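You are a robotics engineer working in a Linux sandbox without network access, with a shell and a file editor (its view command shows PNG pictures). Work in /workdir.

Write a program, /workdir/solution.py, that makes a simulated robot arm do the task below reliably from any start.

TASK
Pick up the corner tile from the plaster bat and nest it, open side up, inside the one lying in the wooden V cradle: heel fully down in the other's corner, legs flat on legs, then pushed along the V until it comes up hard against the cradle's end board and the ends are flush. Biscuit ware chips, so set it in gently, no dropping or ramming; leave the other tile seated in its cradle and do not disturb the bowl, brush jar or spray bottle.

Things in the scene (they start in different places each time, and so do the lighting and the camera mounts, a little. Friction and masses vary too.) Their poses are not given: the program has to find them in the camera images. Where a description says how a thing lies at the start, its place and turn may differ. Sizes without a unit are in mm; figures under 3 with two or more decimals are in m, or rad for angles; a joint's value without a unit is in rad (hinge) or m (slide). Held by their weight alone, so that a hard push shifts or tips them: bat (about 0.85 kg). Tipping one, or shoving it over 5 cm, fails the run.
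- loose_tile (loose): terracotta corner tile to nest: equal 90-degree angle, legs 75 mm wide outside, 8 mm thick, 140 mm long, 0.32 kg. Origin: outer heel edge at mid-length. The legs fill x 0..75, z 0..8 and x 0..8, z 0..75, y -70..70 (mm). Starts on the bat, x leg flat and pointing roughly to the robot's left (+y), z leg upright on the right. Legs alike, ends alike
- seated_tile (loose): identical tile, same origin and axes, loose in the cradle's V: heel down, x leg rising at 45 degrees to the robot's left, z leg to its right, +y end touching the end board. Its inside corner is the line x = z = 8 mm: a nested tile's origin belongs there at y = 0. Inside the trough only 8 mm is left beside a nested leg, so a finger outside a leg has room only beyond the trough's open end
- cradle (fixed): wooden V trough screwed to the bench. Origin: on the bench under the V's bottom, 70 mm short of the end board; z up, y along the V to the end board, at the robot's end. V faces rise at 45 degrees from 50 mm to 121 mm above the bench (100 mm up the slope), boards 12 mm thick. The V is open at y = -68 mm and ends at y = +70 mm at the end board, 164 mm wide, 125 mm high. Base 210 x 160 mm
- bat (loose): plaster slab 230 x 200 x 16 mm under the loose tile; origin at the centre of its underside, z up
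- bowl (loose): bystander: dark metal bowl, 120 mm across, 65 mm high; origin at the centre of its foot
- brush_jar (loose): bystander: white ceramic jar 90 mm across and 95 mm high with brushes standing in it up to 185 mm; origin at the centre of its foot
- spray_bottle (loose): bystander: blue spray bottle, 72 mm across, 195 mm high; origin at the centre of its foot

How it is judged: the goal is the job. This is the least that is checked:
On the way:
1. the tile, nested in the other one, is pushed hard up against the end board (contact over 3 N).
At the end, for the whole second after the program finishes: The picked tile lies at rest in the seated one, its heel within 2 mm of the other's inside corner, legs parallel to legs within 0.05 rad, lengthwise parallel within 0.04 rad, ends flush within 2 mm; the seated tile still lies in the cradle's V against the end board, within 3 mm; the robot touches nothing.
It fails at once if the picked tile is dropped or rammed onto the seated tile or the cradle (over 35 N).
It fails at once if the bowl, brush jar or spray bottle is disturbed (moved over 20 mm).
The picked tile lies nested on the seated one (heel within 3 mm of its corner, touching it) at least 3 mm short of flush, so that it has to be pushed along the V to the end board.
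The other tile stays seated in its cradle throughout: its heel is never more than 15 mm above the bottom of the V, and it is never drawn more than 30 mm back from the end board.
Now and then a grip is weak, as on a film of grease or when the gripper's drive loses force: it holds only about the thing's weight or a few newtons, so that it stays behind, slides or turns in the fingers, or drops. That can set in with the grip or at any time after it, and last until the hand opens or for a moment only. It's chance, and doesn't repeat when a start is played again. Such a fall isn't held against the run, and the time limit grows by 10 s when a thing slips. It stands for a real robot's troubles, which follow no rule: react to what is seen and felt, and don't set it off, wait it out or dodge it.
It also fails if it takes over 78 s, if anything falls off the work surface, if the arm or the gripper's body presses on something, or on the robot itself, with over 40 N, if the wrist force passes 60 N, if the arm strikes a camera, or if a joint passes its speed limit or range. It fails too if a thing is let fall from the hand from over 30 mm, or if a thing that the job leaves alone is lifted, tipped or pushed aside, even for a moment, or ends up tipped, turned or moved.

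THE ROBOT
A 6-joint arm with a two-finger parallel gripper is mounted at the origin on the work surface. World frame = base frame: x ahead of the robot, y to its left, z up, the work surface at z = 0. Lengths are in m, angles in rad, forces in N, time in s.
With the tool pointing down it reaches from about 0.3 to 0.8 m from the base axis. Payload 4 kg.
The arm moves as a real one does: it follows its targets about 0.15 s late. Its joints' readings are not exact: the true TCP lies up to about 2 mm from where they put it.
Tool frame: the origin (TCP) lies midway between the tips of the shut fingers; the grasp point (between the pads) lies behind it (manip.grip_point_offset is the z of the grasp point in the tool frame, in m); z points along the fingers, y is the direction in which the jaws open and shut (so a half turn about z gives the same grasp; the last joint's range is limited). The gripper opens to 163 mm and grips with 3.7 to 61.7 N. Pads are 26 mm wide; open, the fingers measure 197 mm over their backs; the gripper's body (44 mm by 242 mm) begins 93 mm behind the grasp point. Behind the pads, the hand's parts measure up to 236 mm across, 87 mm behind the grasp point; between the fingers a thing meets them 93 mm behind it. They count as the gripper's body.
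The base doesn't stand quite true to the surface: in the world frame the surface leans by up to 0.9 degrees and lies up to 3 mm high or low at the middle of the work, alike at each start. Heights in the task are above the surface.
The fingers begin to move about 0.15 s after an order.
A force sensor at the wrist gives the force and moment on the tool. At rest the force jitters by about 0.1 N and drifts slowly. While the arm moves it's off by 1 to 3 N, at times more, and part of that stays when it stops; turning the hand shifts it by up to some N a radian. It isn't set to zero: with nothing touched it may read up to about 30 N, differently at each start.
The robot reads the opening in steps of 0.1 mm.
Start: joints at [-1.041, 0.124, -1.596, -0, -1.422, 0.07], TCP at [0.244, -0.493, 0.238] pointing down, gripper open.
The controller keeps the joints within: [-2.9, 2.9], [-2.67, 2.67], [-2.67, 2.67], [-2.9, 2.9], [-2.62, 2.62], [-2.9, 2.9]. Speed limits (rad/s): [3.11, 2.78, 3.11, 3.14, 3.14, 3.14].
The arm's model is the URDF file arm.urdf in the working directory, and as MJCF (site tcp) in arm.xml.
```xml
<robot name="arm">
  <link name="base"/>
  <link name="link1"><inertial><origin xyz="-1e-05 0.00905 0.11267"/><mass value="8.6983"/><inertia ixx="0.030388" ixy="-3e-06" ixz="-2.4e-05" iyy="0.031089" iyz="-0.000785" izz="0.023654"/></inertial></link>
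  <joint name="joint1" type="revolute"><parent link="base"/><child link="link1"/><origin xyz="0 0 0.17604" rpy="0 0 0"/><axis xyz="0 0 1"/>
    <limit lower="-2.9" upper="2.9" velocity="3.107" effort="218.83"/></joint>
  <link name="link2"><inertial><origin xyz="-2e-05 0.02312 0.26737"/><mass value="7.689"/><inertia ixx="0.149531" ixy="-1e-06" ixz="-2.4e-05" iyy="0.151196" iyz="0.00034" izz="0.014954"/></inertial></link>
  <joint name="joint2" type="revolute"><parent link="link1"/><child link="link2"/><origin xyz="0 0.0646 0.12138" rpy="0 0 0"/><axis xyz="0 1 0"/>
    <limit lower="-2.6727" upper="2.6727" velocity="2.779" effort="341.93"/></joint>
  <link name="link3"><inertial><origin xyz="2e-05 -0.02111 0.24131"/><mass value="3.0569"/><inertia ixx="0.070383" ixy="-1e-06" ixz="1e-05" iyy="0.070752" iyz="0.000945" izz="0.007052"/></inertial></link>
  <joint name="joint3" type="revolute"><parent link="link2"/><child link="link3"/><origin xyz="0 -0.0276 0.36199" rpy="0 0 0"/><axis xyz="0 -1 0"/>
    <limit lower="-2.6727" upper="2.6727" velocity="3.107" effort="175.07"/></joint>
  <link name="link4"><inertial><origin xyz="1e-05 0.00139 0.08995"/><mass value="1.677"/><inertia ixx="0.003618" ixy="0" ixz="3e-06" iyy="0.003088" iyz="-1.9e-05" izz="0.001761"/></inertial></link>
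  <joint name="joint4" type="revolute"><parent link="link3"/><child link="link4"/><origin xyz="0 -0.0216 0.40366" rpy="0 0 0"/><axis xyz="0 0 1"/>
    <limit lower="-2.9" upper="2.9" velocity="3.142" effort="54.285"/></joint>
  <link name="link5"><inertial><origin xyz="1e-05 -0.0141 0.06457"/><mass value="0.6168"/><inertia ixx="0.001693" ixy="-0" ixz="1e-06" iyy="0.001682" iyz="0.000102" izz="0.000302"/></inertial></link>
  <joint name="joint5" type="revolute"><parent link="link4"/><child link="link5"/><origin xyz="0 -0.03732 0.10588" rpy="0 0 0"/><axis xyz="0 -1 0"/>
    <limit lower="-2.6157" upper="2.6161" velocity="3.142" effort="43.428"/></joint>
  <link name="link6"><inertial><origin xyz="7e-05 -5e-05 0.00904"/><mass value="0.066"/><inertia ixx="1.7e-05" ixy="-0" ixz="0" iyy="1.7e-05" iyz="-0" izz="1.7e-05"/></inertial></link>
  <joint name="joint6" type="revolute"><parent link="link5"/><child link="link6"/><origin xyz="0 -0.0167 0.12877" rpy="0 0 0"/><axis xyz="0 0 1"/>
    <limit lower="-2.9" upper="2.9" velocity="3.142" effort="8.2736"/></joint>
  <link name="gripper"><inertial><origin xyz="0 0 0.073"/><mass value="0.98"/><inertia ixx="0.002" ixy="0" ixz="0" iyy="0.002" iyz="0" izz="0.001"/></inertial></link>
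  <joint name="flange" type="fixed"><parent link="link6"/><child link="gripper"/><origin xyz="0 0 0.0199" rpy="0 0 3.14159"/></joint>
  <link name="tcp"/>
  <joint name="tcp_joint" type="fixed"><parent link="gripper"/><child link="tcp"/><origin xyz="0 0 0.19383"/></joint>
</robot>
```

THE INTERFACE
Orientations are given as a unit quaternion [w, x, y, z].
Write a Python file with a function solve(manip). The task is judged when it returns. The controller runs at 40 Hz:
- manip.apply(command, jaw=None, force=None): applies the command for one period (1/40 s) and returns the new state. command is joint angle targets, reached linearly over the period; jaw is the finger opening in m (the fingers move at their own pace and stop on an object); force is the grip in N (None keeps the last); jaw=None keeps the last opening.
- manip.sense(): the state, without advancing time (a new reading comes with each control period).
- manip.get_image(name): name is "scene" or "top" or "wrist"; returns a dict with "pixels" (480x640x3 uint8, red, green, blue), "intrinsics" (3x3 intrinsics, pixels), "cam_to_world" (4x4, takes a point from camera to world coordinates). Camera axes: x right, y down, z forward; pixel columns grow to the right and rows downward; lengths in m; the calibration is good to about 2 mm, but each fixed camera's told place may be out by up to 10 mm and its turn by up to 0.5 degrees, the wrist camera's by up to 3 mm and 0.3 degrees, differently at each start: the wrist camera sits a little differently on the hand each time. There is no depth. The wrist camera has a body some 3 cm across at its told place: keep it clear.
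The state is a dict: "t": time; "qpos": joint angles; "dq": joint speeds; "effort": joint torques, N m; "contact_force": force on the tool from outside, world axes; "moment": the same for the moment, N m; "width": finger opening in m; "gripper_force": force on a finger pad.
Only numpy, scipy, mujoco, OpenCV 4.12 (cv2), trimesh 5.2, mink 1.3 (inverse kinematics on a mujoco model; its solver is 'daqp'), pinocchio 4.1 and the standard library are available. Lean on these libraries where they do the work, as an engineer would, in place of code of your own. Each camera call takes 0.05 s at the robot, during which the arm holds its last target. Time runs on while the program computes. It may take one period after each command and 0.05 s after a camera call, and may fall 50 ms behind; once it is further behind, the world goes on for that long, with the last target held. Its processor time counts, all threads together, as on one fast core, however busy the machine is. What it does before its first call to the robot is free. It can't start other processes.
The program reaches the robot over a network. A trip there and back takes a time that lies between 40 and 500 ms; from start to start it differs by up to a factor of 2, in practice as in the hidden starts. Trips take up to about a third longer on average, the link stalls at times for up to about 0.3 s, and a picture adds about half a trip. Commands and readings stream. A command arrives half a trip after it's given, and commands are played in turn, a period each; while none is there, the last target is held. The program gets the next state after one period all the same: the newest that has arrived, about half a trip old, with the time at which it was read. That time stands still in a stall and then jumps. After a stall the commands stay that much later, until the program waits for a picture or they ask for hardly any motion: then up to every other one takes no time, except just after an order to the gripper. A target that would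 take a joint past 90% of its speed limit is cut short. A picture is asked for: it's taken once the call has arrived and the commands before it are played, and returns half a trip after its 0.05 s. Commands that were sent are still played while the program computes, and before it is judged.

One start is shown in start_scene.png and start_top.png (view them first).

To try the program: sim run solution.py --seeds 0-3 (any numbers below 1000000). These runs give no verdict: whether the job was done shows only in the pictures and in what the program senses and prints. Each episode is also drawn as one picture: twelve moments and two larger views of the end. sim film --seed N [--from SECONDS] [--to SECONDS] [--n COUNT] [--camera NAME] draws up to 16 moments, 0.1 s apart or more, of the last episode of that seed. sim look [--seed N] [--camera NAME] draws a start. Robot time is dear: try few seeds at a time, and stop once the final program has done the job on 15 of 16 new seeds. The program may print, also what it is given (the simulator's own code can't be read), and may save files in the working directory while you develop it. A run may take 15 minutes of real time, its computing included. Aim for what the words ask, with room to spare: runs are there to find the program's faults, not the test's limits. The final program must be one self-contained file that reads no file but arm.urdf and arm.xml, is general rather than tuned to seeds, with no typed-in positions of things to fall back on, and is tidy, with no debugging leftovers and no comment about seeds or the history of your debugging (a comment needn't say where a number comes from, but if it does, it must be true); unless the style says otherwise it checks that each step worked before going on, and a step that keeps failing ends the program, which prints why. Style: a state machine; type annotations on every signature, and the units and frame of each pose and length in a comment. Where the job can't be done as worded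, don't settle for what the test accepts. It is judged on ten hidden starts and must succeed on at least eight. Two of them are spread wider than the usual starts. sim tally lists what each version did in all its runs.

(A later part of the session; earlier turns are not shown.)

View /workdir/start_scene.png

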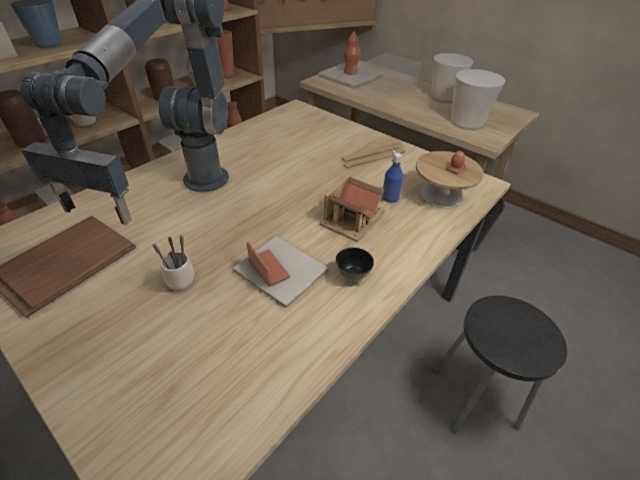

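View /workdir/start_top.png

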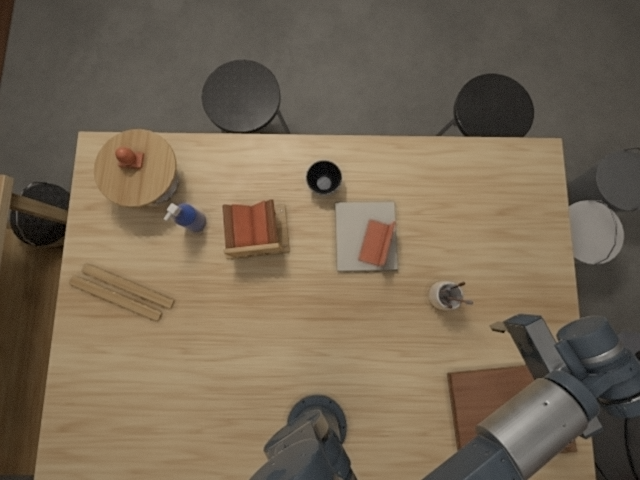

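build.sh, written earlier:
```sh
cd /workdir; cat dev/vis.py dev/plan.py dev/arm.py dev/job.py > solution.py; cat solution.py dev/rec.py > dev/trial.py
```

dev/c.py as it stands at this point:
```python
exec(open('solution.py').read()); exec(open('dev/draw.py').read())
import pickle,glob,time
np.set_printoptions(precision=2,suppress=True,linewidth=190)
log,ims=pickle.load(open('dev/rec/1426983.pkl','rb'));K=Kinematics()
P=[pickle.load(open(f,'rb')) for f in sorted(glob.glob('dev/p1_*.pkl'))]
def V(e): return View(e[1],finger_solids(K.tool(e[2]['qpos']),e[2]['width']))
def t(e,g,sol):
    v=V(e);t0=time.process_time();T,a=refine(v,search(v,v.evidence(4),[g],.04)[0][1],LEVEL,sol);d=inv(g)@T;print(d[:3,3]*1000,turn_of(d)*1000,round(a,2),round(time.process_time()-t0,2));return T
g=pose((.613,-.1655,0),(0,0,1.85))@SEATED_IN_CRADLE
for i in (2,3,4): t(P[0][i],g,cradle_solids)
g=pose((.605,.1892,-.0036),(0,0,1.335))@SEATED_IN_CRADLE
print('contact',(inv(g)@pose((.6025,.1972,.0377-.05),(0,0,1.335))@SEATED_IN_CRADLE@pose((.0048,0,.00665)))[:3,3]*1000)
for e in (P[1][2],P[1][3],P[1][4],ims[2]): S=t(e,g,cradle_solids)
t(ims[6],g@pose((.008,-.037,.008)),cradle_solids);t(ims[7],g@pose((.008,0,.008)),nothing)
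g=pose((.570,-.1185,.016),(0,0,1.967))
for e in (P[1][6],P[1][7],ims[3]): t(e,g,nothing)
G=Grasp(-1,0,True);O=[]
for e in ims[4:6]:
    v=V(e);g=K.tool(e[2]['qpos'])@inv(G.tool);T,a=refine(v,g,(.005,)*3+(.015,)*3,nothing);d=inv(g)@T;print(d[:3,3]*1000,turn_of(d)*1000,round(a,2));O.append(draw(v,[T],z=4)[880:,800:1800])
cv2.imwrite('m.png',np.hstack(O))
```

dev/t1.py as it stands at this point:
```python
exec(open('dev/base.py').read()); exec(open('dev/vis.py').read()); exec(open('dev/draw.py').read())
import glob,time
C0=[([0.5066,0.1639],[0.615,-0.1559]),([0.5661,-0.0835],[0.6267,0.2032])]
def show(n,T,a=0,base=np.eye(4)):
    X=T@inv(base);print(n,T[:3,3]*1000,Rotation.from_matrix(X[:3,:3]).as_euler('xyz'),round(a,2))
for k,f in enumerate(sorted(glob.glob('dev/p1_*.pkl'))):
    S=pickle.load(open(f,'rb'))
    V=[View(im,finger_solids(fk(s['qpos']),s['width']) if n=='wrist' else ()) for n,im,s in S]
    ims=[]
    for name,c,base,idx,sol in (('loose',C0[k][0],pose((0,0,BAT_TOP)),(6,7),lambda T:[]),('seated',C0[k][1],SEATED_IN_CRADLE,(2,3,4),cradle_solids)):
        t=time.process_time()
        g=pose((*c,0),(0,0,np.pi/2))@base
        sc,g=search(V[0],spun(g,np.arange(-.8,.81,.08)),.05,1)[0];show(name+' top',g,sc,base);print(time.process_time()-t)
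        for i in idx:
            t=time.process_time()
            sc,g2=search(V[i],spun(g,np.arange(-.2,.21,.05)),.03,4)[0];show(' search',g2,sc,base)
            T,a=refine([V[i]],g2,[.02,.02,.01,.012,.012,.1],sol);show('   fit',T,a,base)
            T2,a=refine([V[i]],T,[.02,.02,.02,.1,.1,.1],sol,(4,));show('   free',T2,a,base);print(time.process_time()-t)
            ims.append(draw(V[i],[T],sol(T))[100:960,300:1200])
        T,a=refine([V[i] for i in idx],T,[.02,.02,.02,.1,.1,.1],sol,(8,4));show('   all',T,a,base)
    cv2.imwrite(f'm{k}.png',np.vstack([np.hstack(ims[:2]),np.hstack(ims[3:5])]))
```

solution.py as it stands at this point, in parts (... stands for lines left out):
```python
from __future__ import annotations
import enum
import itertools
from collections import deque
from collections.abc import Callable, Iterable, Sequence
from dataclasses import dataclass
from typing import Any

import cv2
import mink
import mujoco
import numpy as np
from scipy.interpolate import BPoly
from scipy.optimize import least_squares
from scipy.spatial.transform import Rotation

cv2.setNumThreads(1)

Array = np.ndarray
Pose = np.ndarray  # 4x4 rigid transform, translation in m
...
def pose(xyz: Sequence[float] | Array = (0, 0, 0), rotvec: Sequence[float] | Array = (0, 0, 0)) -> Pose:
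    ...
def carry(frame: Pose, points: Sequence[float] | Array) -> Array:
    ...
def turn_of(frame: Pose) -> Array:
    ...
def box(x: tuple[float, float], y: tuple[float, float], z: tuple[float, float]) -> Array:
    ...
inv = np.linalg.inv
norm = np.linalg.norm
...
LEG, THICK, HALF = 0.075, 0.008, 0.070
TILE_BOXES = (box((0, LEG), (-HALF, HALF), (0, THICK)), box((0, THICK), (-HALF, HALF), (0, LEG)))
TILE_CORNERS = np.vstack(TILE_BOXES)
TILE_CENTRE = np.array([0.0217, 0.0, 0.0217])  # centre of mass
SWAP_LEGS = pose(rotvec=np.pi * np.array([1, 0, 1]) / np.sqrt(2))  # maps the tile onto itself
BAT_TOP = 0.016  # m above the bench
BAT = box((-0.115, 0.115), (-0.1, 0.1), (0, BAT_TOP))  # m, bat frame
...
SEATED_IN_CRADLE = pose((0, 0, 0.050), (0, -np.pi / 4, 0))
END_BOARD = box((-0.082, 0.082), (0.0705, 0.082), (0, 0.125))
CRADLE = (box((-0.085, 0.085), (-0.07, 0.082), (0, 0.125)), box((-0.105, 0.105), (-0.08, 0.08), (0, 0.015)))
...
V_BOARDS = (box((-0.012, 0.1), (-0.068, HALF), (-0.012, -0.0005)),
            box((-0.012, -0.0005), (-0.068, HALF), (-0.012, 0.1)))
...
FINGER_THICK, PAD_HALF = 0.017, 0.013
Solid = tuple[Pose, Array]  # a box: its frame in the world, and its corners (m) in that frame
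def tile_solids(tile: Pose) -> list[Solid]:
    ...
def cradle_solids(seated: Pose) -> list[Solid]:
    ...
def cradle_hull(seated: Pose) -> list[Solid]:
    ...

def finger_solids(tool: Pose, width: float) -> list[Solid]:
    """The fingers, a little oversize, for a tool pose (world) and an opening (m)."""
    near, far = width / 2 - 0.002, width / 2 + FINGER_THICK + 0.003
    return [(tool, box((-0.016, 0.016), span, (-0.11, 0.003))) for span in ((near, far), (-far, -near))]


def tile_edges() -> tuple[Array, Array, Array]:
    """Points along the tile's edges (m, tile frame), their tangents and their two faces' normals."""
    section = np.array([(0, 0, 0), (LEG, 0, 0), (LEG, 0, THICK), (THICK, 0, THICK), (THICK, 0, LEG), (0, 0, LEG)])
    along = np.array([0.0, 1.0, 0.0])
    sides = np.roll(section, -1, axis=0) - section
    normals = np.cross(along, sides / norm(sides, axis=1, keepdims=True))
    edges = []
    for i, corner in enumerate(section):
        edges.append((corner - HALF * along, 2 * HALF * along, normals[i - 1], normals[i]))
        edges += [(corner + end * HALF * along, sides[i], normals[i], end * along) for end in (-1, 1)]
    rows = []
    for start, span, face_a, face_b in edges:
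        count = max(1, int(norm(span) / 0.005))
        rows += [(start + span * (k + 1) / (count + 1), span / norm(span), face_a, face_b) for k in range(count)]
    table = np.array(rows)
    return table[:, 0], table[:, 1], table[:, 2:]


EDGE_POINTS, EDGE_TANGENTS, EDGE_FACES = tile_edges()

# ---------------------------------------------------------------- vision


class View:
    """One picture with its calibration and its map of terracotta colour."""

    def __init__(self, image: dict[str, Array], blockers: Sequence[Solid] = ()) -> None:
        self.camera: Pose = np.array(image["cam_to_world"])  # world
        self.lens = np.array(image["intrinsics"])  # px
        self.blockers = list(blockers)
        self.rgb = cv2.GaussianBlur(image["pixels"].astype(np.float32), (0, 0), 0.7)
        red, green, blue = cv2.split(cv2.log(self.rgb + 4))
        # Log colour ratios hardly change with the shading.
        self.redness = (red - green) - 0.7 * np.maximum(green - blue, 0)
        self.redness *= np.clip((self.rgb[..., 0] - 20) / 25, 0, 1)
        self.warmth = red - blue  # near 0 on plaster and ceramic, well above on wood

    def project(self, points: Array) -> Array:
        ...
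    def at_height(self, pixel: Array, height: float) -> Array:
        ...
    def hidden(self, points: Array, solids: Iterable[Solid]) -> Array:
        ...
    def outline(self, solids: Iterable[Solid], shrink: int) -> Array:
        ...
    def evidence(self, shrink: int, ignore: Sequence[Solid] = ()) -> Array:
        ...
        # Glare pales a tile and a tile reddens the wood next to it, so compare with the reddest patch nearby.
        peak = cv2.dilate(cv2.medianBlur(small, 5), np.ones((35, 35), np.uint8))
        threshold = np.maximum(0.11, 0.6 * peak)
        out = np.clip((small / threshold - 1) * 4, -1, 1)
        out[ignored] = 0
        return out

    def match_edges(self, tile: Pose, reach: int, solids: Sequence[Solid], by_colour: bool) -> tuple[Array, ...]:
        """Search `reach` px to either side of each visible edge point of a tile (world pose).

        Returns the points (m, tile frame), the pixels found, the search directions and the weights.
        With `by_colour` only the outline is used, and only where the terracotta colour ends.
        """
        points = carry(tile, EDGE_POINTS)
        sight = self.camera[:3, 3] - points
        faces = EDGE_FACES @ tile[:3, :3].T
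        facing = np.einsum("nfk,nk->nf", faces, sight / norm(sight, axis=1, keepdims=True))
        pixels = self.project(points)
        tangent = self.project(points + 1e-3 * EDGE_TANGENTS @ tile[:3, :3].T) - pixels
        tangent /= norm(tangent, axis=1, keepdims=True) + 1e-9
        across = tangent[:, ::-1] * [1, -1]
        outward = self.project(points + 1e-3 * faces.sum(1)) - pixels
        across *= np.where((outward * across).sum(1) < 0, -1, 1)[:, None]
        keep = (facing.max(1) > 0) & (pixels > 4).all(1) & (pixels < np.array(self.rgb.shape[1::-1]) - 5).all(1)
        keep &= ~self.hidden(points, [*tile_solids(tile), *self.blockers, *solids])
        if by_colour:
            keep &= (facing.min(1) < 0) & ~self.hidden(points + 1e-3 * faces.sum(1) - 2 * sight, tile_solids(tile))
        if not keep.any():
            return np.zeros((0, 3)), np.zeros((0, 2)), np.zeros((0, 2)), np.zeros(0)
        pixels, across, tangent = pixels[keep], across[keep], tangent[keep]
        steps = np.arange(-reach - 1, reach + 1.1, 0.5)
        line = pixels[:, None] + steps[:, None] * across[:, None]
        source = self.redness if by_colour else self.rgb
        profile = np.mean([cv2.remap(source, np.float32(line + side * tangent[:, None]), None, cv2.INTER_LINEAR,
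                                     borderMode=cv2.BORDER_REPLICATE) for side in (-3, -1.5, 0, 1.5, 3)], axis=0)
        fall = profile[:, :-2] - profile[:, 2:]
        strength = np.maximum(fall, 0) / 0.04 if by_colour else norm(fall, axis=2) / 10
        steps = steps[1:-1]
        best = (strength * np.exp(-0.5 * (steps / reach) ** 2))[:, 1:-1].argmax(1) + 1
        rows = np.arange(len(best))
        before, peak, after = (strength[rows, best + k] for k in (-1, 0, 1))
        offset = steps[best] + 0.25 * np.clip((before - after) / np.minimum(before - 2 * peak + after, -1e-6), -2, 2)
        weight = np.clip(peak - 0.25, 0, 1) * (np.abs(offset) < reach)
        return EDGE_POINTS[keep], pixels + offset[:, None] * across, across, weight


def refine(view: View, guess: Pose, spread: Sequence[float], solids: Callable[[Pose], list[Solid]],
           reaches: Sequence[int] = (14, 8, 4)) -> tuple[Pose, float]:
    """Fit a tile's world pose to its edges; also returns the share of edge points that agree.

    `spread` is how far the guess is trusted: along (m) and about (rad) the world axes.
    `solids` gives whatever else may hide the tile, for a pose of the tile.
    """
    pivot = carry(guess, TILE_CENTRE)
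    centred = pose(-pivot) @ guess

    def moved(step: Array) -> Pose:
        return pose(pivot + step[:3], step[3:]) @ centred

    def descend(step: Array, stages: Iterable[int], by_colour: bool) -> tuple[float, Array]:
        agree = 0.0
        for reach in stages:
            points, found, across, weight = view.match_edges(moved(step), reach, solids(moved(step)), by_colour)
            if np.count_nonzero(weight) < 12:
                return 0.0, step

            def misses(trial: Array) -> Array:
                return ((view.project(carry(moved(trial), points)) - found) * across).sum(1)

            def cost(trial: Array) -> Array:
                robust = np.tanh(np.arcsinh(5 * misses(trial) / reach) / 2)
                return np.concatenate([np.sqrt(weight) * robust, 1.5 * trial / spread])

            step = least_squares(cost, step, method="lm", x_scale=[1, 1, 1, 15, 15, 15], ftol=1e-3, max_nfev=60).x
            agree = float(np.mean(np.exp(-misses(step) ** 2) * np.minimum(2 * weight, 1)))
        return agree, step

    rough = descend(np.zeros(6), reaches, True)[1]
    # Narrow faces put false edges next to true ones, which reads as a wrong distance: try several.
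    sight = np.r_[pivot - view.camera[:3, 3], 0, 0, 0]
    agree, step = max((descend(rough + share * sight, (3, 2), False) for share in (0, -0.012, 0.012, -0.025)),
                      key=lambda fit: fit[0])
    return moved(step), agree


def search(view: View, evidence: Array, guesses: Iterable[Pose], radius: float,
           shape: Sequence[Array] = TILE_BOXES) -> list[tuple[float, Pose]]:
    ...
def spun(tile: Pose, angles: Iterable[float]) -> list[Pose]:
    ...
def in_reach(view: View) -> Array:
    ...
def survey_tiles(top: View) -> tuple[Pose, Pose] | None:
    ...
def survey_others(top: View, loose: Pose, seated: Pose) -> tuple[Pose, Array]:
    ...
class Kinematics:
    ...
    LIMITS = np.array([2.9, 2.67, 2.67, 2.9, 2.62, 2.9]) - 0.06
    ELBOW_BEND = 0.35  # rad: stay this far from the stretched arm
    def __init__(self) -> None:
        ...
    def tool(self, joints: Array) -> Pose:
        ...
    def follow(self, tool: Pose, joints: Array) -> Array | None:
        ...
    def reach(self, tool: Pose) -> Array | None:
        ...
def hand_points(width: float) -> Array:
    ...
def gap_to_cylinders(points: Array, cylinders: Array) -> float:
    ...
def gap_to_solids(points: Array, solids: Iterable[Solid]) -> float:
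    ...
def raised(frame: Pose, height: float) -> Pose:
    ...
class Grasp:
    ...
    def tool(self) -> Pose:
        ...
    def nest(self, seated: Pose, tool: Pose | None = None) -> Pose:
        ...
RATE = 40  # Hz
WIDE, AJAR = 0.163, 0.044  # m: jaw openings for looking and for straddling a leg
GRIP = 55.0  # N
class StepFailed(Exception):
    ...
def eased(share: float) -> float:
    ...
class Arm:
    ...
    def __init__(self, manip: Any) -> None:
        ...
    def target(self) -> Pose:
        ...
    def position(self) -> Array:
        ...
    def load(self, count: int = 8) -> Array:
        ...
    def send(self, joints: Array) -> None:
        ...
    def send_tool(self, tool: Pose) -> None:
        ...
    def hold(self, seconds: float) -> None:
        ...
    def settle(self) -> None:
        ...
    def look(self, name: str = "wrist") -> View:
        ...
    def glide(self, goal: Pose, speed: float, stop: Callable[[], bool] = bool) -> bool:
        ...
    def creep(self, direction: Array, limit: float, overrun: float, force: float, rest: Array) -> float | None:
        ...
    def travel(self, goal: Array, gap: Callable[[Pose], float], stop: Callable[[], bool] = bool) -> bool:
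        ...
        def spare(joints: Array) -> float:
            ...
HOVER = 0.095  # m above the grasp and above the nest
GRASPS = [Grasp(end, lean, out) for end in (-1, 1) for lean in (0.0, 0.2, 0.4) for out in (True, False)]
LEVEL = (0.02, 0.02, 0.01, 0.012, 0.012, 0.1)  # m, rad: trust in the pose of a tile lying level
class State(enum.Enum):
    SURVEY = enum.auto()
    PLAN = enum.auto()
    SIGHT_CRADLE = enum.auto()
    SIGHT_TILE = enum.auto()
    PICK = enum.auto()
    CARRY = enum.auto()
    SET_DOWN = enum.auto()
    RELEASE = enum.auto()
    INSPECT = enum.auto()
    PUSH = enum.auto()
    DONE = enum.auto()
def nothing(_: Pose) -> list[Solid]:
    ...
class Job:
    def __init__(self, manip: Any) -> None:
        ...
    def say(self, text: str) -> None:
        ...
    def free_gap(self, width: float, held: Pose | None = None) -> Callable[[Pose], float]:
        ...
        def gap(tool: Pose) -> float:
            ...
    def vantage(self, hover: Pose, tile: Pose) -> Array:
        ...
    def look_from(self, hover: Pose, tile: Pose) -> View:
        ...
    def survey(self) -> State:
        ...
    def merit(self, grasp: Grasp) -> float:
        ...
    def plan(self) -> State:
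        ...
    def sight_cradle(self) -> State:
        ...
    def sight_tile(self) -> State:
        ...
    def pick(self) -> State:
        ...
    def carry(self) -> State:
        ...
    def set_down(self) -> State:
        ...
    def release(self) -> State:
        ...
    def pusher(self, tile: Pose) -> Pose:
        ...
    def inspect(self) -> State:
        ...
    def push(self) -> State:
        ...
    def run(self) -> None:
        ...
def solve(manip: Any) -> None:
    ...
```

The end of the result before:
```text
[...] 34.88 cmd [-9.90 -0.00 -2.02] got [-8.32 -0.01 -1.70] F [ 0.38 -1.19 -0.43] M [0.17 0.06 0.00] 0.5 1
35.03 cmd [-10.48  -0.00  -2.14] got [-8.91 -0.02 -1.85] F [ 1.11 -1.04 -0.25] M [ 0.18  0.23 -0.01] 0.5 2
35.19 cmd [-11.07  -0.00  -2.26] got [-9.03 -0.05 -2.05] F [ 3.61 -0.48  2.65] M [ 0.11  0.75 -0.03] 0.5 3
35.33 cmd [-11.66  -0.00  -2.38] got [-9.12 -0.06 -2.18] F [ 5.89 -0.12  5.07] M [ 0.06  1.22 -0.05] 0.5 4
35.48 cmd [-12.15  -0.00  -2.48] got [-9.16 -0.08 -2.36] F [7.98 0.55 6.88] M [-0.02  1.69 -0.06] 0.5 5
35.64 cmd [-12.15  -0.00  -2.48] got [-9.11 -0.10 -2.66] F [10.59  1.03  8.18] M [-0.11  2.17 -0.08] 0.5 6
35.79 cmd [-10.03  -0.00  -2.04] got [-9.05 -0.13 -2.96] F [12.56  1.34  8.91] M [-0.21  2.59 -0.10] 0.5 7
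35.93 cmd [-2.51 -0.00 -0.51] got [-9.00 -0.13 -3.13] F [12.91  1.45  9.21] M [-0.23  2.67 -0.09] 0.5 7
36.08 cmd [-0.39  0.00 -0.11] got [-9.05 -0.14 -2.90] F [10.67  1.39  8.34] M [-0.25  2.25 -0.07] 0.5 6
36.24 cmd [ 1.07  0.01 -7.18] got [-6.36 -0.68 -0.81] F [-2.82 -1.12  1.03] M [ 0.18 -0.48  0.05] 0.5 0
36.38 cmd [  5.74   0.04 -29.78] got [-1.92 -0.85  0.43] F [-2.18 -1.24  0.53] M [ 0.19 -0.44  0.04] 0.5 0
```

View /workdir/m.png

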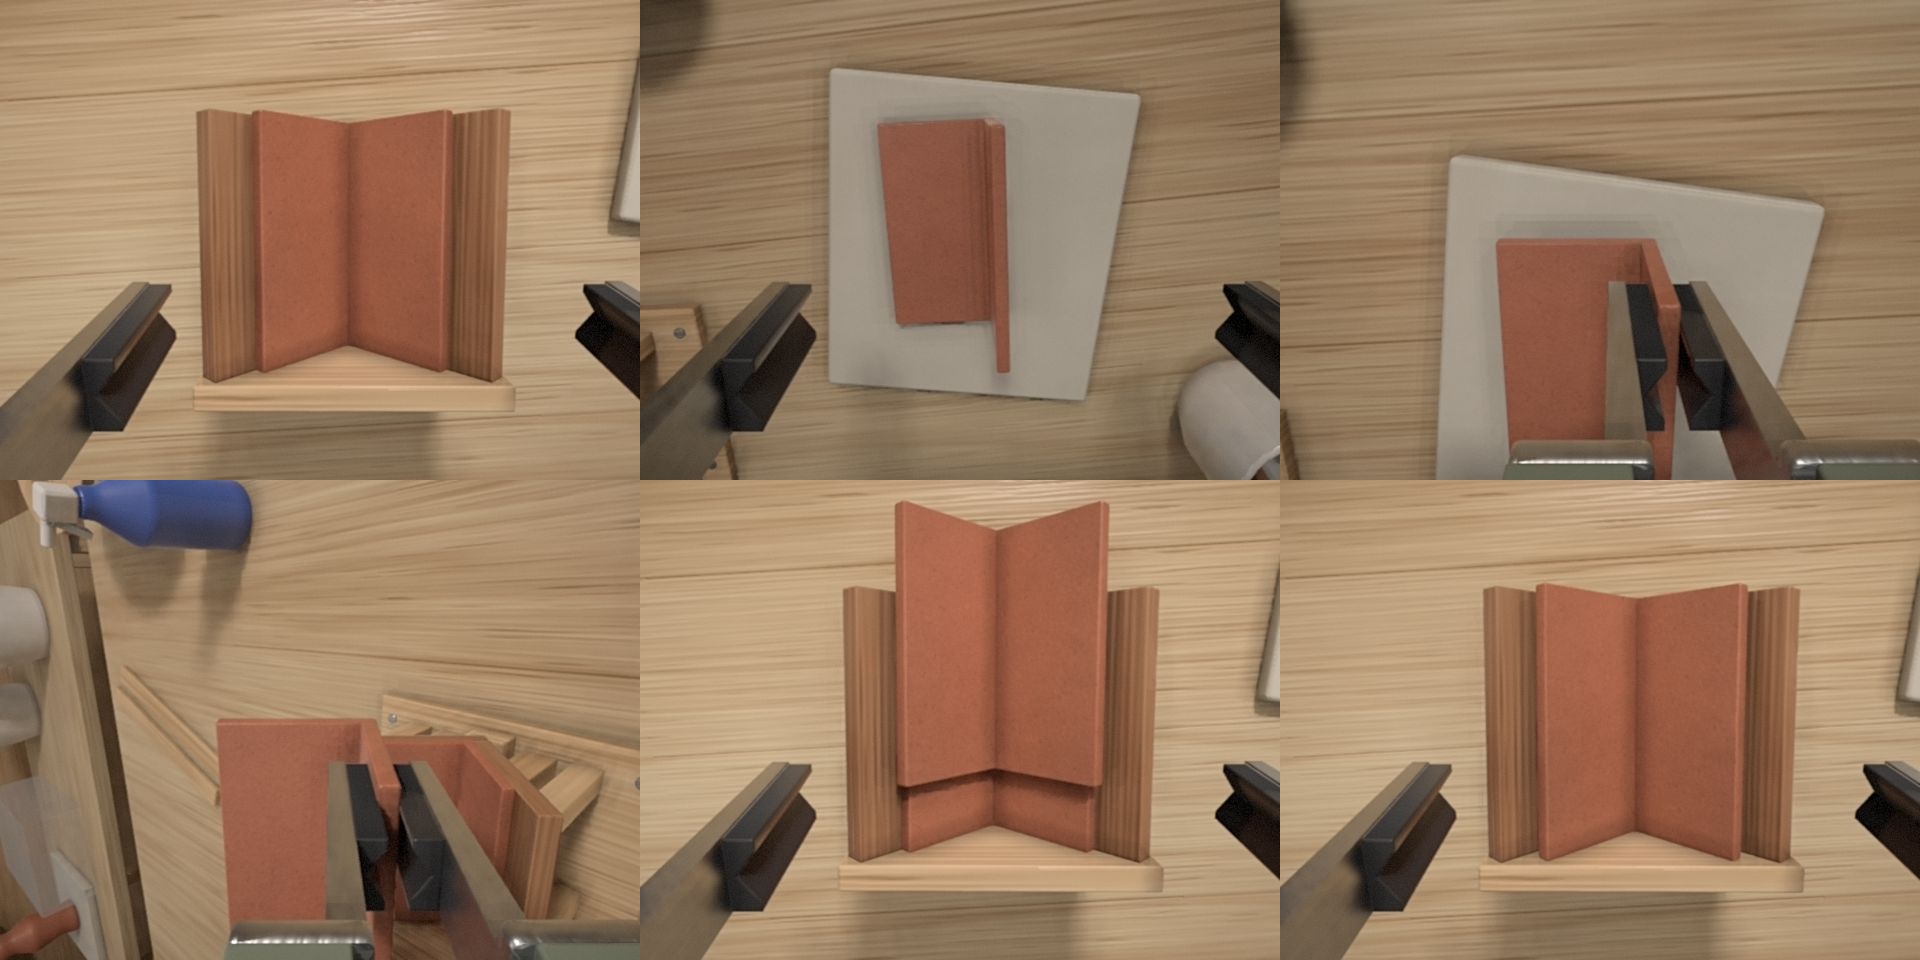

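```bash
cd /workdir; cat > dev/c.py <<'E'
import pickle,numpy as np,cv2,sys
def plot(f,t0,t1):
    log,ims=pickle.load(open(f,'rb'));L=[l for l in log if t0<=l[3]['t']<=t1]
    Q=np.array([l[0] for l in L]);G=np.array([l[3]['qpos'] for l in L]);E=np.array([l[3]['effort'] for l in L])
    im=np.full((6*200,640,3),255,np.uint8);x=np.linspace(0,639,len(L))
    for j in range(6):
        lo,hi=min(Q[:,j].min(),G[:,j].min()),max(Q[:,j].max(),G[:,j].max())
        e=E[:,j]
        cv2.polylines(im,[np.int32(np.c_[x,200*j+190-170*(e-e.min())/np.ptp(e)])],False,(150,220,150))
        for A,c in ((Q,(255,0,0)),(G,(0,0,255))): cv2.polylines(im,[np.int32(np.c_[x,200*j+190-170*(A[:,j]-lo)/(hi-lo)])],False,c)
        cv2.putText(im,f'j{j+1} {1000*(hi-lo):.1f} mrad  {np.ptp(e):.1f} Nm',(5,200*j+14),0,.5,(0,0,0))
    return im
cv2.imwrite('m.png',np.hstack([plot('dev/rec/1445581.pkl',14.3,22.7),plot('dev/rec/1445472.pkl',12.9,21.1),plot('dev/rec/1445632.pkl',13.6,22.7)]))
E
python dev/c.py
```

View /workdir/m.png

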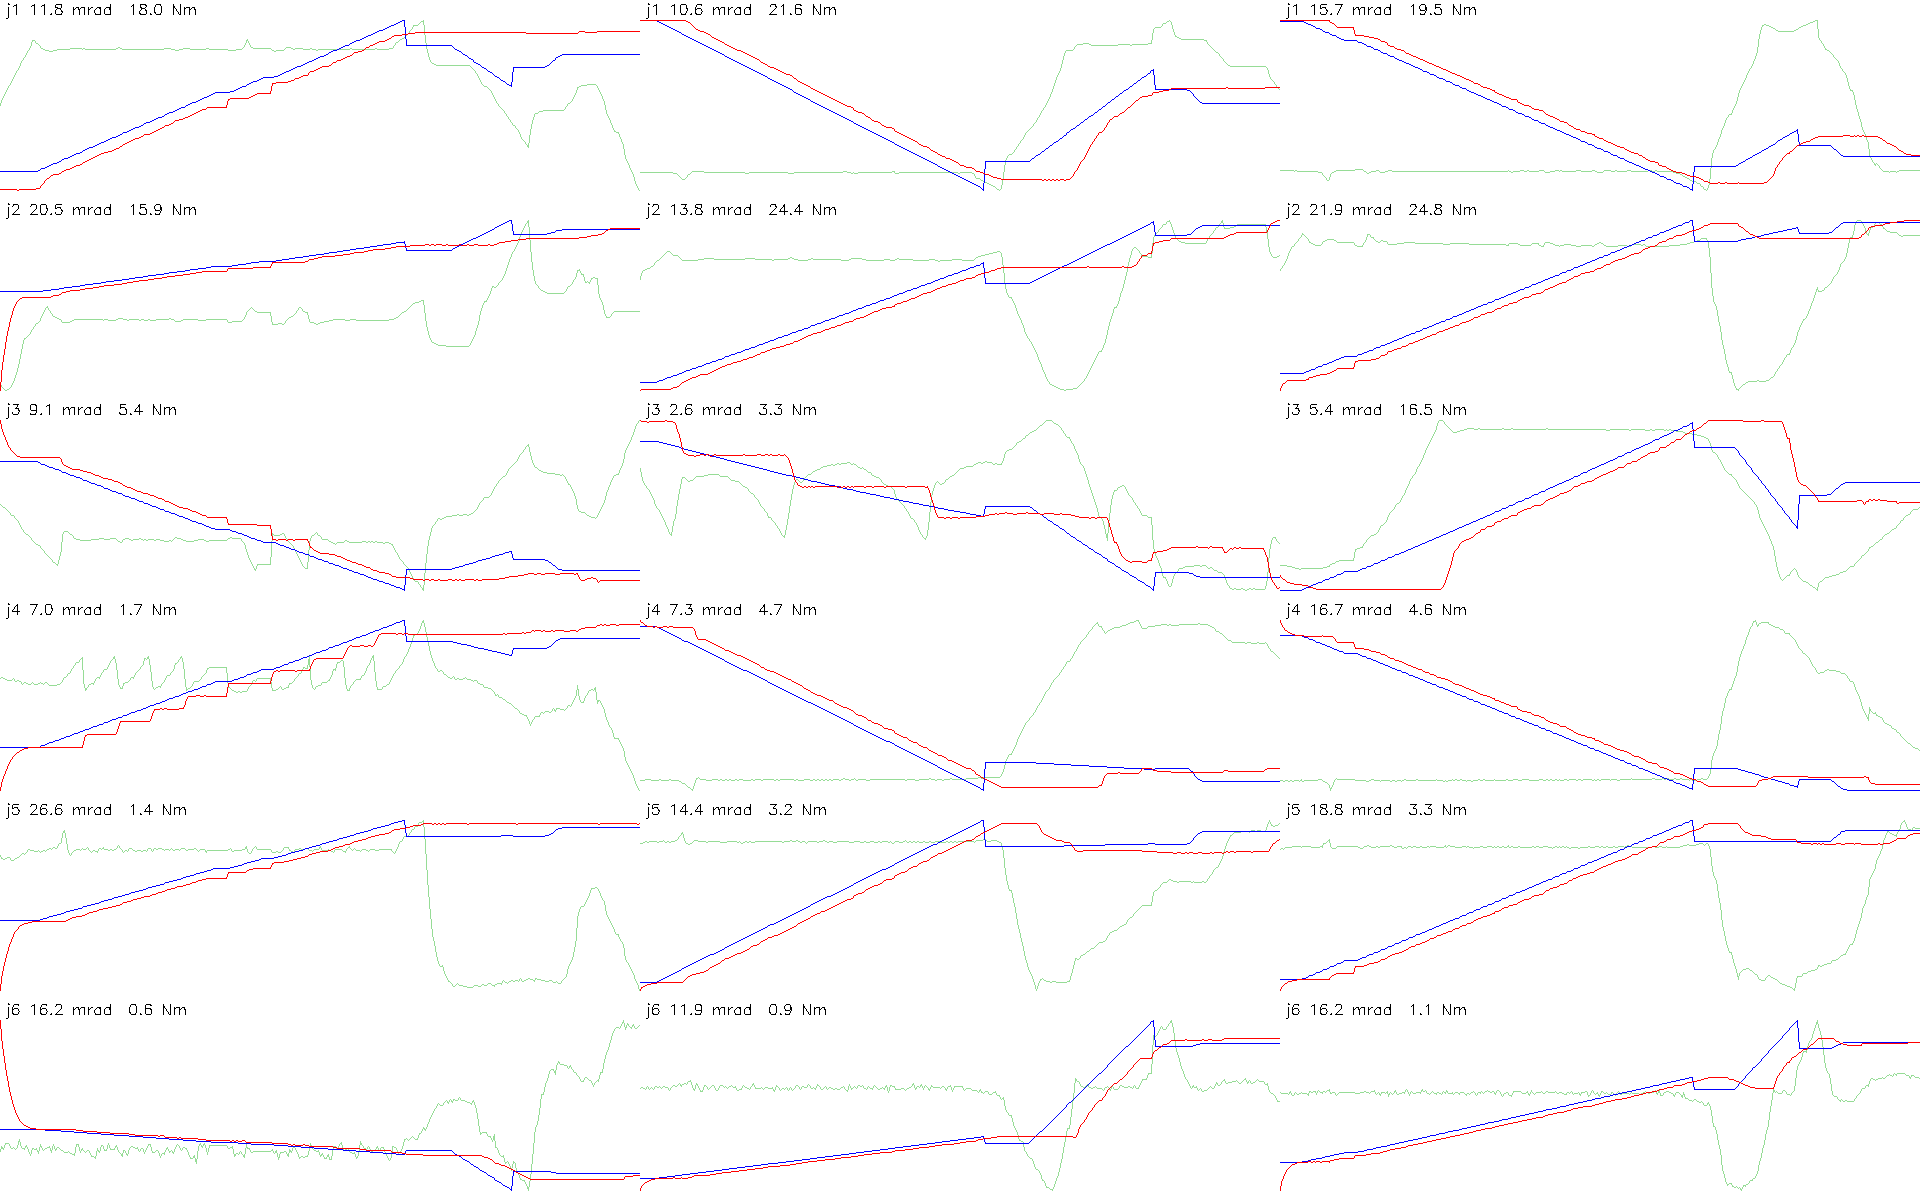

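```bash
cd /workdir; cat > dev/c.py <<'E'
exec(open('solution.py').read()); exec(open('dev/draw.py').read())
import pickle,glob,time
np.set_printoptions(precision=2,suppress=True,linewidth=190)
K=Kinematics()
def V(e): return View(e[1],finger_solids(K.tool(e[2]['qpos']),e[2]['width']))
log,ims=pickle.load(open('dev/rec/1445700.pkl','rb'))
lo,se=survey_tiles(View(ims[1][1]));v=V(ims[2])
g=search(v,v.evidence(4),spun(se,np.arange(-.2,.21,.05)),.04)[0][1];T,a=refine(v,g,LEVEL,cradle_solids);print(g[:3,3]*1000,T[:3,3]*1000,a)
for dz in range(-10,5,2):
    T2,a=refine(v,raised(T,dz*.001),LEVEL,cradle_solids,());print(dz,T2[:3,3]*1000,a)
v2=V(ims[-1]);T3,a=refine(v2,T@pose((.004,0,.004)),LEVEL,nothing);print(T3[:3,3]*1000,a)
cv2.imwrite('m.png',np.hstack([draw(v,[T],cradle_solids(T),4)[380:1600,940:1900],draw(v2,[T3],cradle_solids(T3),4)[380:1600,940:1900]]))
E
python dev/c.py
```

View /workdir/m.png

```text
[430.47 106.98  50.  ] [429.86 108.12  48.17] 0.6076120925449892
-10 [428.22 108.25  44.04] 0.5994362121940786
-8 [429.86 108.09  48.13] 0.6096653165152531
-6 [429.86 108.09  48.07] 0.6111347985189685
-4 [429.85 108.1   48.05] 0.6128372735056038
-2 [429.86 108.08  48.07] 0.618546859774239
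0 [429.87 108.1   48.1 ] 0.6161953239036104
2 [429.87 108.08  48.09] 0.620686802042757
4 [429.88 108.11  48.11] 0.6204853944784504
[428.26 107.78  54.52] 0.775847810069016
```

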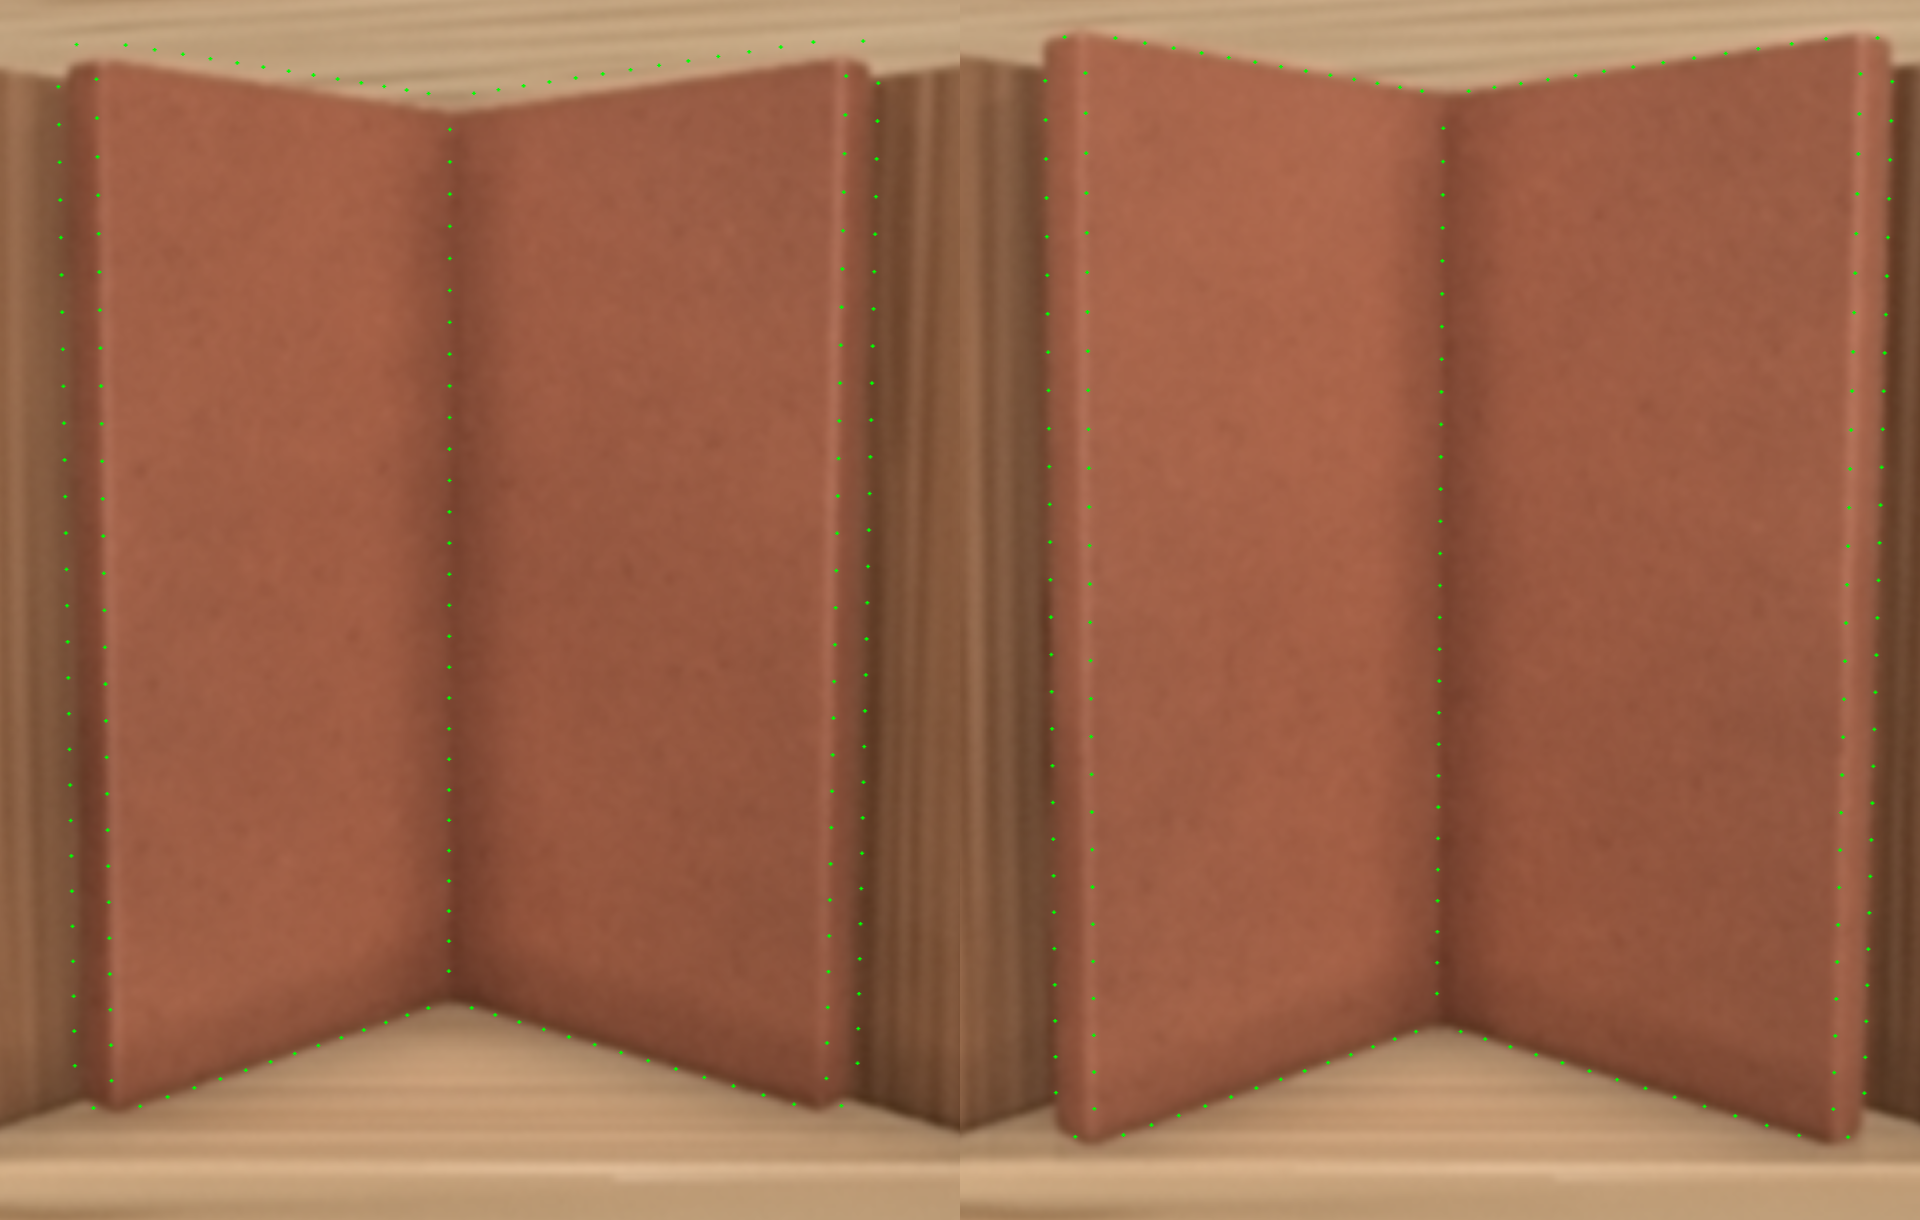

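```bash
cd /workdir; python - <<'E'
s=open('dev/vis.py').read()
a=s.index("    def match_edges(");b=s.index("def refine(")
s=s[:a]+'''    def match_edges(self, tile: Pose, reach: int, solids: Sequence[Solid], by_colour: bool) -> tuple[Array, ...]:
        """Search `reach` px to either side of each visible edge point of a tile (world pose).

        Returns the points (m, tile frame), the pixels found, the search directions and the weights.
        With `by_colour` only the outline is used, and only where the terracotta colour ends.
        """
        sight = carry(inv(tile), self.camera[:3, 3]) - EDGE_POINTS
        sight /= norm(sight, axis=1, keepdims=True)
        facing = np.einsum("nfk,nk->nf", EDGE_FACES, sight)
        corner = EDGE_FACES.sum(1)
        on_outline = facing.min(1) < 0
        # On a rounded edge the outline is where the line of sight grazes it.
        normal = np.where(on_outline[:, None], np.cross(EDGE_TANGENTS, sight), corner)
        normal *= np.sign((normal * corner).sum(1, keepdims=True)) / (norm(normal, axis=1, keepdims=True) + 1e-9)
        local = EDGE_POINTS + EDGE_RADII[:, None] * (normal - corner)
        points = carry(tile, local)
        pixels = self.project(points)
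        keep = (facing.max(1) > 0) & (pixels > 4).all(1) & (pixels < np.array(self.rgb.shape[1::-1]) - 5).all(1)
        keep &= ~self.hidden(carry(tile, EDGE_POINTS), [*tile_solids(tile), *self.blockers, *solids])
        on_outline &= ~self.hidden(carry(tile, EDGE_POINTS + 0.001 * normal - 0.3 * sight), tile_solids(tile))
        if by_colour:
            keep &= on_outline
        if not keep.any():
            return np.zeros((0, 3)), np.zeros((0, 2)), np.zeros((0, 2)), np.zeros(0)
        local, pixels = local[keep], pixels[keep]
        tangent = self.project(carry(tile, local + 0.001 * EDGE_TANGENTS[keep])) - pixels
        tangent /= norm(tangent, axis=1, keepdims=True) + 1e-9
        outward = self.project(carry(tile, local + 0.001 * normal[keep])) - pixels
        across = tangent[:, ::-1] * [1, -1]
        across *= np.where((outward * across).sum(1) < 0, -1, 1)[:, None]

        steps = np.arange(-reach - 1, reach + 1.1, 0.5)
        line = pixels[:, None] + steps[:, None] * across[:, None]
        profile = np.mean([cv2.remap(self.layers, np.float32(line + side * tangent[:, None]), None, cv2.INTER_LINEAR,
                                     borderMode=cv2.BORDER_REPLICATE) for side in (-3, -1.5, 0, 1.5, 3)], axis=0)
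        fall = profile[:, :-2] - profile[:, 2:]
        colour = np.maximum(fall[..., 3], 0) * on_outline[keep, None]
        strength = colour / 0.03 if by_colour else colour / CS + norm(fall[..., :3], axis=2) / LS
        steps = steps[1:-1]
        best = (strength * np.exp(-0.5 * (steps / reach) ** 2))[:, 1:-1].argmax(1) + 1
        rows = np.arange(len(best))
        before, peak, after = (strength[rows, best + k] for k in (-1, 0, 1))
        offset = steps[best] + 0.25 * np.clip((before - after) / np.minimum(before - 2 * peak + after, -1e-6), -2, 2)
        weight = np.tanh(np.maximum(peak - 0.2, 0) / WS) * (np.abs(offset) < reach)
        return local, pixels + offset[:, None] * across, across, weight


'''+s[b:]
s=s.replace("        self.warmth =","        self.layers = np.dstack([self.rgb, self.redness])\n        self.warmth =")
a=s.index("def tile_edges(");b=s.index("# ---------------------------------------------------------------- vision")
s=s[:a]+'''def tile_edges() -> tuple[Array, Array, Array, Array]:
    """Points along the tile's edges (m, tile frame), their tangents, their two faces' normals, their radii (m)."""
    section = np.array([(0, 0, 0), (LEG, 0, 0), (LEG, 0, THICK), (THICK, 0, THICK), (THICK, 0, LEG), (0, 0, LEG)])
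    along = np.array([0.0, 1.0, 0.0])
    sides = np.roll(section, -1, axis=0) - section
    normals = np.cross(along, sides / norm(sides, axis=1, keepdims=True))
    edges = []
    for i, corner in enumerate(section):
        edges.append((corner - HALF * along, 2 * HALF * along, normals[i - 1], normals[i]))
        edges += [(corner + end * HALF * along, sides[i], normals[i], end * along) for end in (-1, 1)]
    rows = []
    for start, span, face_a, face_b in edges:
        count = max(1, int(norm(span) / (0.006 if span[1] else 0.004)))
        rows += [(start + span * (k + 1) / (count + 1), span / norm(span), face_a, face_b) for k in range(count)]
    table = np.array(rows)
    inside_corner = np.isclose(table[:, 0, ::2], THICK).all(1)
    return table[:, 0], table[:, 1], table[:, 2:], np.where(inside_corner, 0, EDGE_RADIUS)


EDGE_RADIUS = 0.001
CS, LS, WS, PS = 0.04, 15, 2, 1.5
EDGE_POINTS, EDGE_TANGENTS, EDGE_FACES, EDGE_RADII = tile_edges()

'''+s[b:]
a=s.index("            def misses(");b=s.index("        return agree, step")
s=s[:a]+'''            def misses(trial: Array) -> Array:
                return ((view.project(carry(moved(trial), points)) - found) * across).sum(1)

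            for _ in range(3):  # Gauss-Newton with Cauchy weights
                miss, slope = misses(step), approx_fprime(step, misses, 1e-6)
                trust = weight / (1 + (3 * miss / reach) ** 2)
                step = step - np.linalg.solve(slope.T * trust @ slope + np.diag(prior), slope.T * trust @ miss + prior * step)
            agree = float(np.mean(weight / (1 + misses(step) ** 2)))
'''+s[b:]
s=s.replace("    centred = pose(-pivot) @ guess\n","    centred = pose(-pivot) @ guess\n    prior = (PS / np.array(spread)) ** 2\n").replace("import least_squares","import approx_fprime")
open('dev/vis.py','w').write(s)
E
sh dev/build.sh
cat > dev/bench.py <<'E'
exec(open('solution.py').read()); exec(open('dev/draw.py').read())
import pickle,glob,time,sys
np.set_printoptions(precision=1,suppress=True,linewidth=190,floatmode='fixed',sign=' ')
K=Kinematics()
def V(e): return View(e[1],finger_solids(K.tool(e[2]['qpos']),e[2]['width']))
R=[]
for f in sorted(glob.glob('dev/rec/*.pkl'))[1:]:
    log,ims=pickle.load(open(f,'rb'))
    if len(ims)==8: R.append((f,survey_tiles(View(ims[1][1])),[V(e) for e in ims[2:]]))
def run():
  for f,(lo,se),v in R:
    g=search(v[0],v[0].evidence(4),spun(se,np.arange(-.2,.21,.05)),.04)[0][1];S,a=refine(v[0],g,LEVEL,cradle_solids)
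    sp=np.ptp([refine(v[0],pose(d)@g,LEVEL,cradle_solids)[0][:3,3] for d in ((0,0,.006),(.003,0,-.012),(0,.003,-.005))]+[S[:3,3]],axis=0).max()
    lo=pose(np.r_[(S-se)[:2,3],0])@lo;g=search(v[1],v[1].evidence(4),spun(lo,np.arange(-.25,.26,.05)),.04)[0][1];L,al=refine(v[1],g,LEVEL,nothing)
    o=[refine(v[i],S@pose((.008,y,.008)),LEVEL,lambda _:cradle_solids(S)) for i,y in ((4,-.038),(5,0))]
    print(f[-11:],f'z {S[2,3]*1000:.1f} {a:.2f} sp {sp*1000:.1f} loose {L[2,3]*1000:.1f} {al:.2f}',L[2,:2]*1000,*[f'{(inv(S)@T)[:3,3]*1000} {b:.2f}' for T,b in o])
if len(sys.argv)>1:
  for EDGE_RADIUS,CS,LS,WS in ((0,.04,15,2),(.001,.04,15,2),(.0016,.04,15,2),(.001,.08,15,2),(.001,1,15,2),(.001,.08,15,1)):
    EDGE_POINTS, EDGE_TANGENTS, EDGE_FACES, EDGE_RADII = tile_edges();print(EDGE_RADIUS,CS,LS,WS);run()
else: run()
E
time python dev/bench.py 1
```

```text
0 0.04 15 2
1445472.pkl z 46.0 0.60 sp 0.1 loose 10.9 0.40 [-6.6 -0.8] [  8.3 -39.4   8.1] 0.59 [ 8.5 -0.1  8.2] 0.65
1445581.pkl z 45.2 0.64 sp 0.0 loose 15.0 0.45 [-4.9  1.4] [  8.1 -37.5   8.0] 0.63 [ 8.3 -0.1  8.3] 0.62
1445632.pkl z 46.5 0.40 sp 0.1 loose 11.4 0.50 [-3.2 -0.8] [  7.7 -37.9   7.2] 0.47 [ 8.3 -0.2  8.0] 0.42
1445700.pkl z 43.3 0.49 sp 0.1 loose 13.3 0.46 [-2.9  1.4] [  8.0 -39.0   7.9] 0.53 [ 8.0 -0.1  8.1] 0.54
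0.001 0.04 15 2
1445472.pkl z 47.0 0.60 sp 0.1 loose 12.3 0.43 [-5.7 -2.8] [  8.3 -39.5   8.1] 0.59 [ 8.6 -0.0  8.3] 0.64
1445581.pkl z 46.6 0.63 sp 0.1 loose 15.9 0.48 [-5.2  1.2] [  7.9 -37.4   8.0] 0.62 [ 8.2 -0.0  8.3] 0.62
1445632.pkl z 47.5 0.39 sp 0.1 loose 12.4 0.51 [-4.3 -2.9] [  7.9 -37.8   7.4] 0.48 [ 8.6 -0.2  8.1] 0.42
1445700.pkl z 44.5 0.48 sp 0.1 loose 14.2 0.48 [-3.4 -0.0] [  8.0 -38.9   7.9] 0.52 [ 8.1 -0.1  8.1] 0.53
0.0016 0.04 15 2
1445472.pkl z 47.5 0.59 sp 0.0 loose 12.9 0.44 [-4.3 -4.3] [  8.3 -39.5   8.1] 0.58 [ 8.7 -0.1  8.3] 0.62
1445581.pkl z 47.4 0.63 sp 0.0 loose 16.6 0.50 [-5.8  1.3] [  7.9 -37.4   8.0] 0.62 [ 8.2 -0.0  8.3] 0.61
1445632.pkl z 48.3 0.38 sp 0.7 loose 13.0 0.51 [-4.5 -4.2] [  7.9 -37.8   7.4] 0.48 [ 8.6 -0.2  8.1] 0.41
1445700.pkl z 45.3 0.48 sp 0.1 loose 14.8 0.48 [-3.5 -0.5] [  8.0 -38.9   7.9] 0.52 [ 8.1 -0.1  8.2] 0.52
0.001 0.08 15 2
1445472.pkl z 47.2 0.55 sp 0.1 loose 11.7 0.36 [-3.3 -2.5] [  8.1 -39.5   7.9] 0.57 [ 8.5 -0.1  8.0] 0.61
1445581.pkl z 46.7 0.59 sp 0.0 loose 15.9 0.42 [-7.0  0.8] [  7.8 -37.4   7.9] 0.61 [ 8.1 -0.1  8.2] 0.59
1445632.pkl z 47.7 0.30 sp 0.2 loose 12.1 0.43 [-6.0 -4.3] [  7.9 -38.0   7.4] 0.45 [ 8.5 -0.2  8.0] 0.34
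1445700.pkl z 44.6 0.43 sp 0.0 loose 14.3 0.42 [-2.4 -0.2] [  8.0 -38.9   7.9] 0.50 [ 8.0 -0.1  8.1] 0.49
0.001 1 15 2
1445472.pkl z 47.4 0.49 sp 0.1 loose 10.8 0.28 [-0.7 -4.5] [  8.1 -39.5   7.8] 0.54 [ 8.4  0.0  7.9] 0.56
1445581.pkl z 46.9 0.55 sp 0.1 loose 15.7 0.34 [-7.1  0.3] [  7.7 -37.4   7.9] 0.59 [ 8.0 -0.1  8.2] 0.56
1445632.pkl z 48.0 0.24 sp 0.3 loose 12.2 0.33 [-6.5 -3.5] [  7.7 -38.8   7.4] 0.40 [ 8.4 -0.9  8.0] 0.27
1445700.pkl z 44.7 0.37 sp 0.1 loose 14.3 0.33 [-1.2 -0.9] [  8.0 -39.0   7.8] 0.46 [ 8.0 -0.1  8.0] 0.44
0.001 0.08 15 1
1445472.pkl z 47.1 0.73 sp 0.0 loose 11.3 0.55 [-3.0 -1.3] [  8.0 -39.5   7.8] 0.72 [ 8.5 -0.1  8.1] 0.77
1445581.pkl z 46.7 0.77 sp 0.1 loose 16.0 0.60 [-6.9  0.5] [  7.8 -37.5   8.0] 0.78 [ 8.1 -0.1  8.2] 0.77
1445632.pkl z 47.8 0.49 sp 0.1 loose 12.2 0.62 [-6.3 -4.6] [  7.7 -37.9   7.2] 0.60 [ 8.5 -0.2  8.0] 0.54
1445700.pkl z 44.8 0.56 sp 0.0 loose 14.3 0.59 [-2.2 -0.5] [  7.8 -38.9   7.7] 0.65 [ 7.9 -0.1  8.0] 0.64

real	0m4.999s
user	0m5.441s
sys	0m0.152s
```

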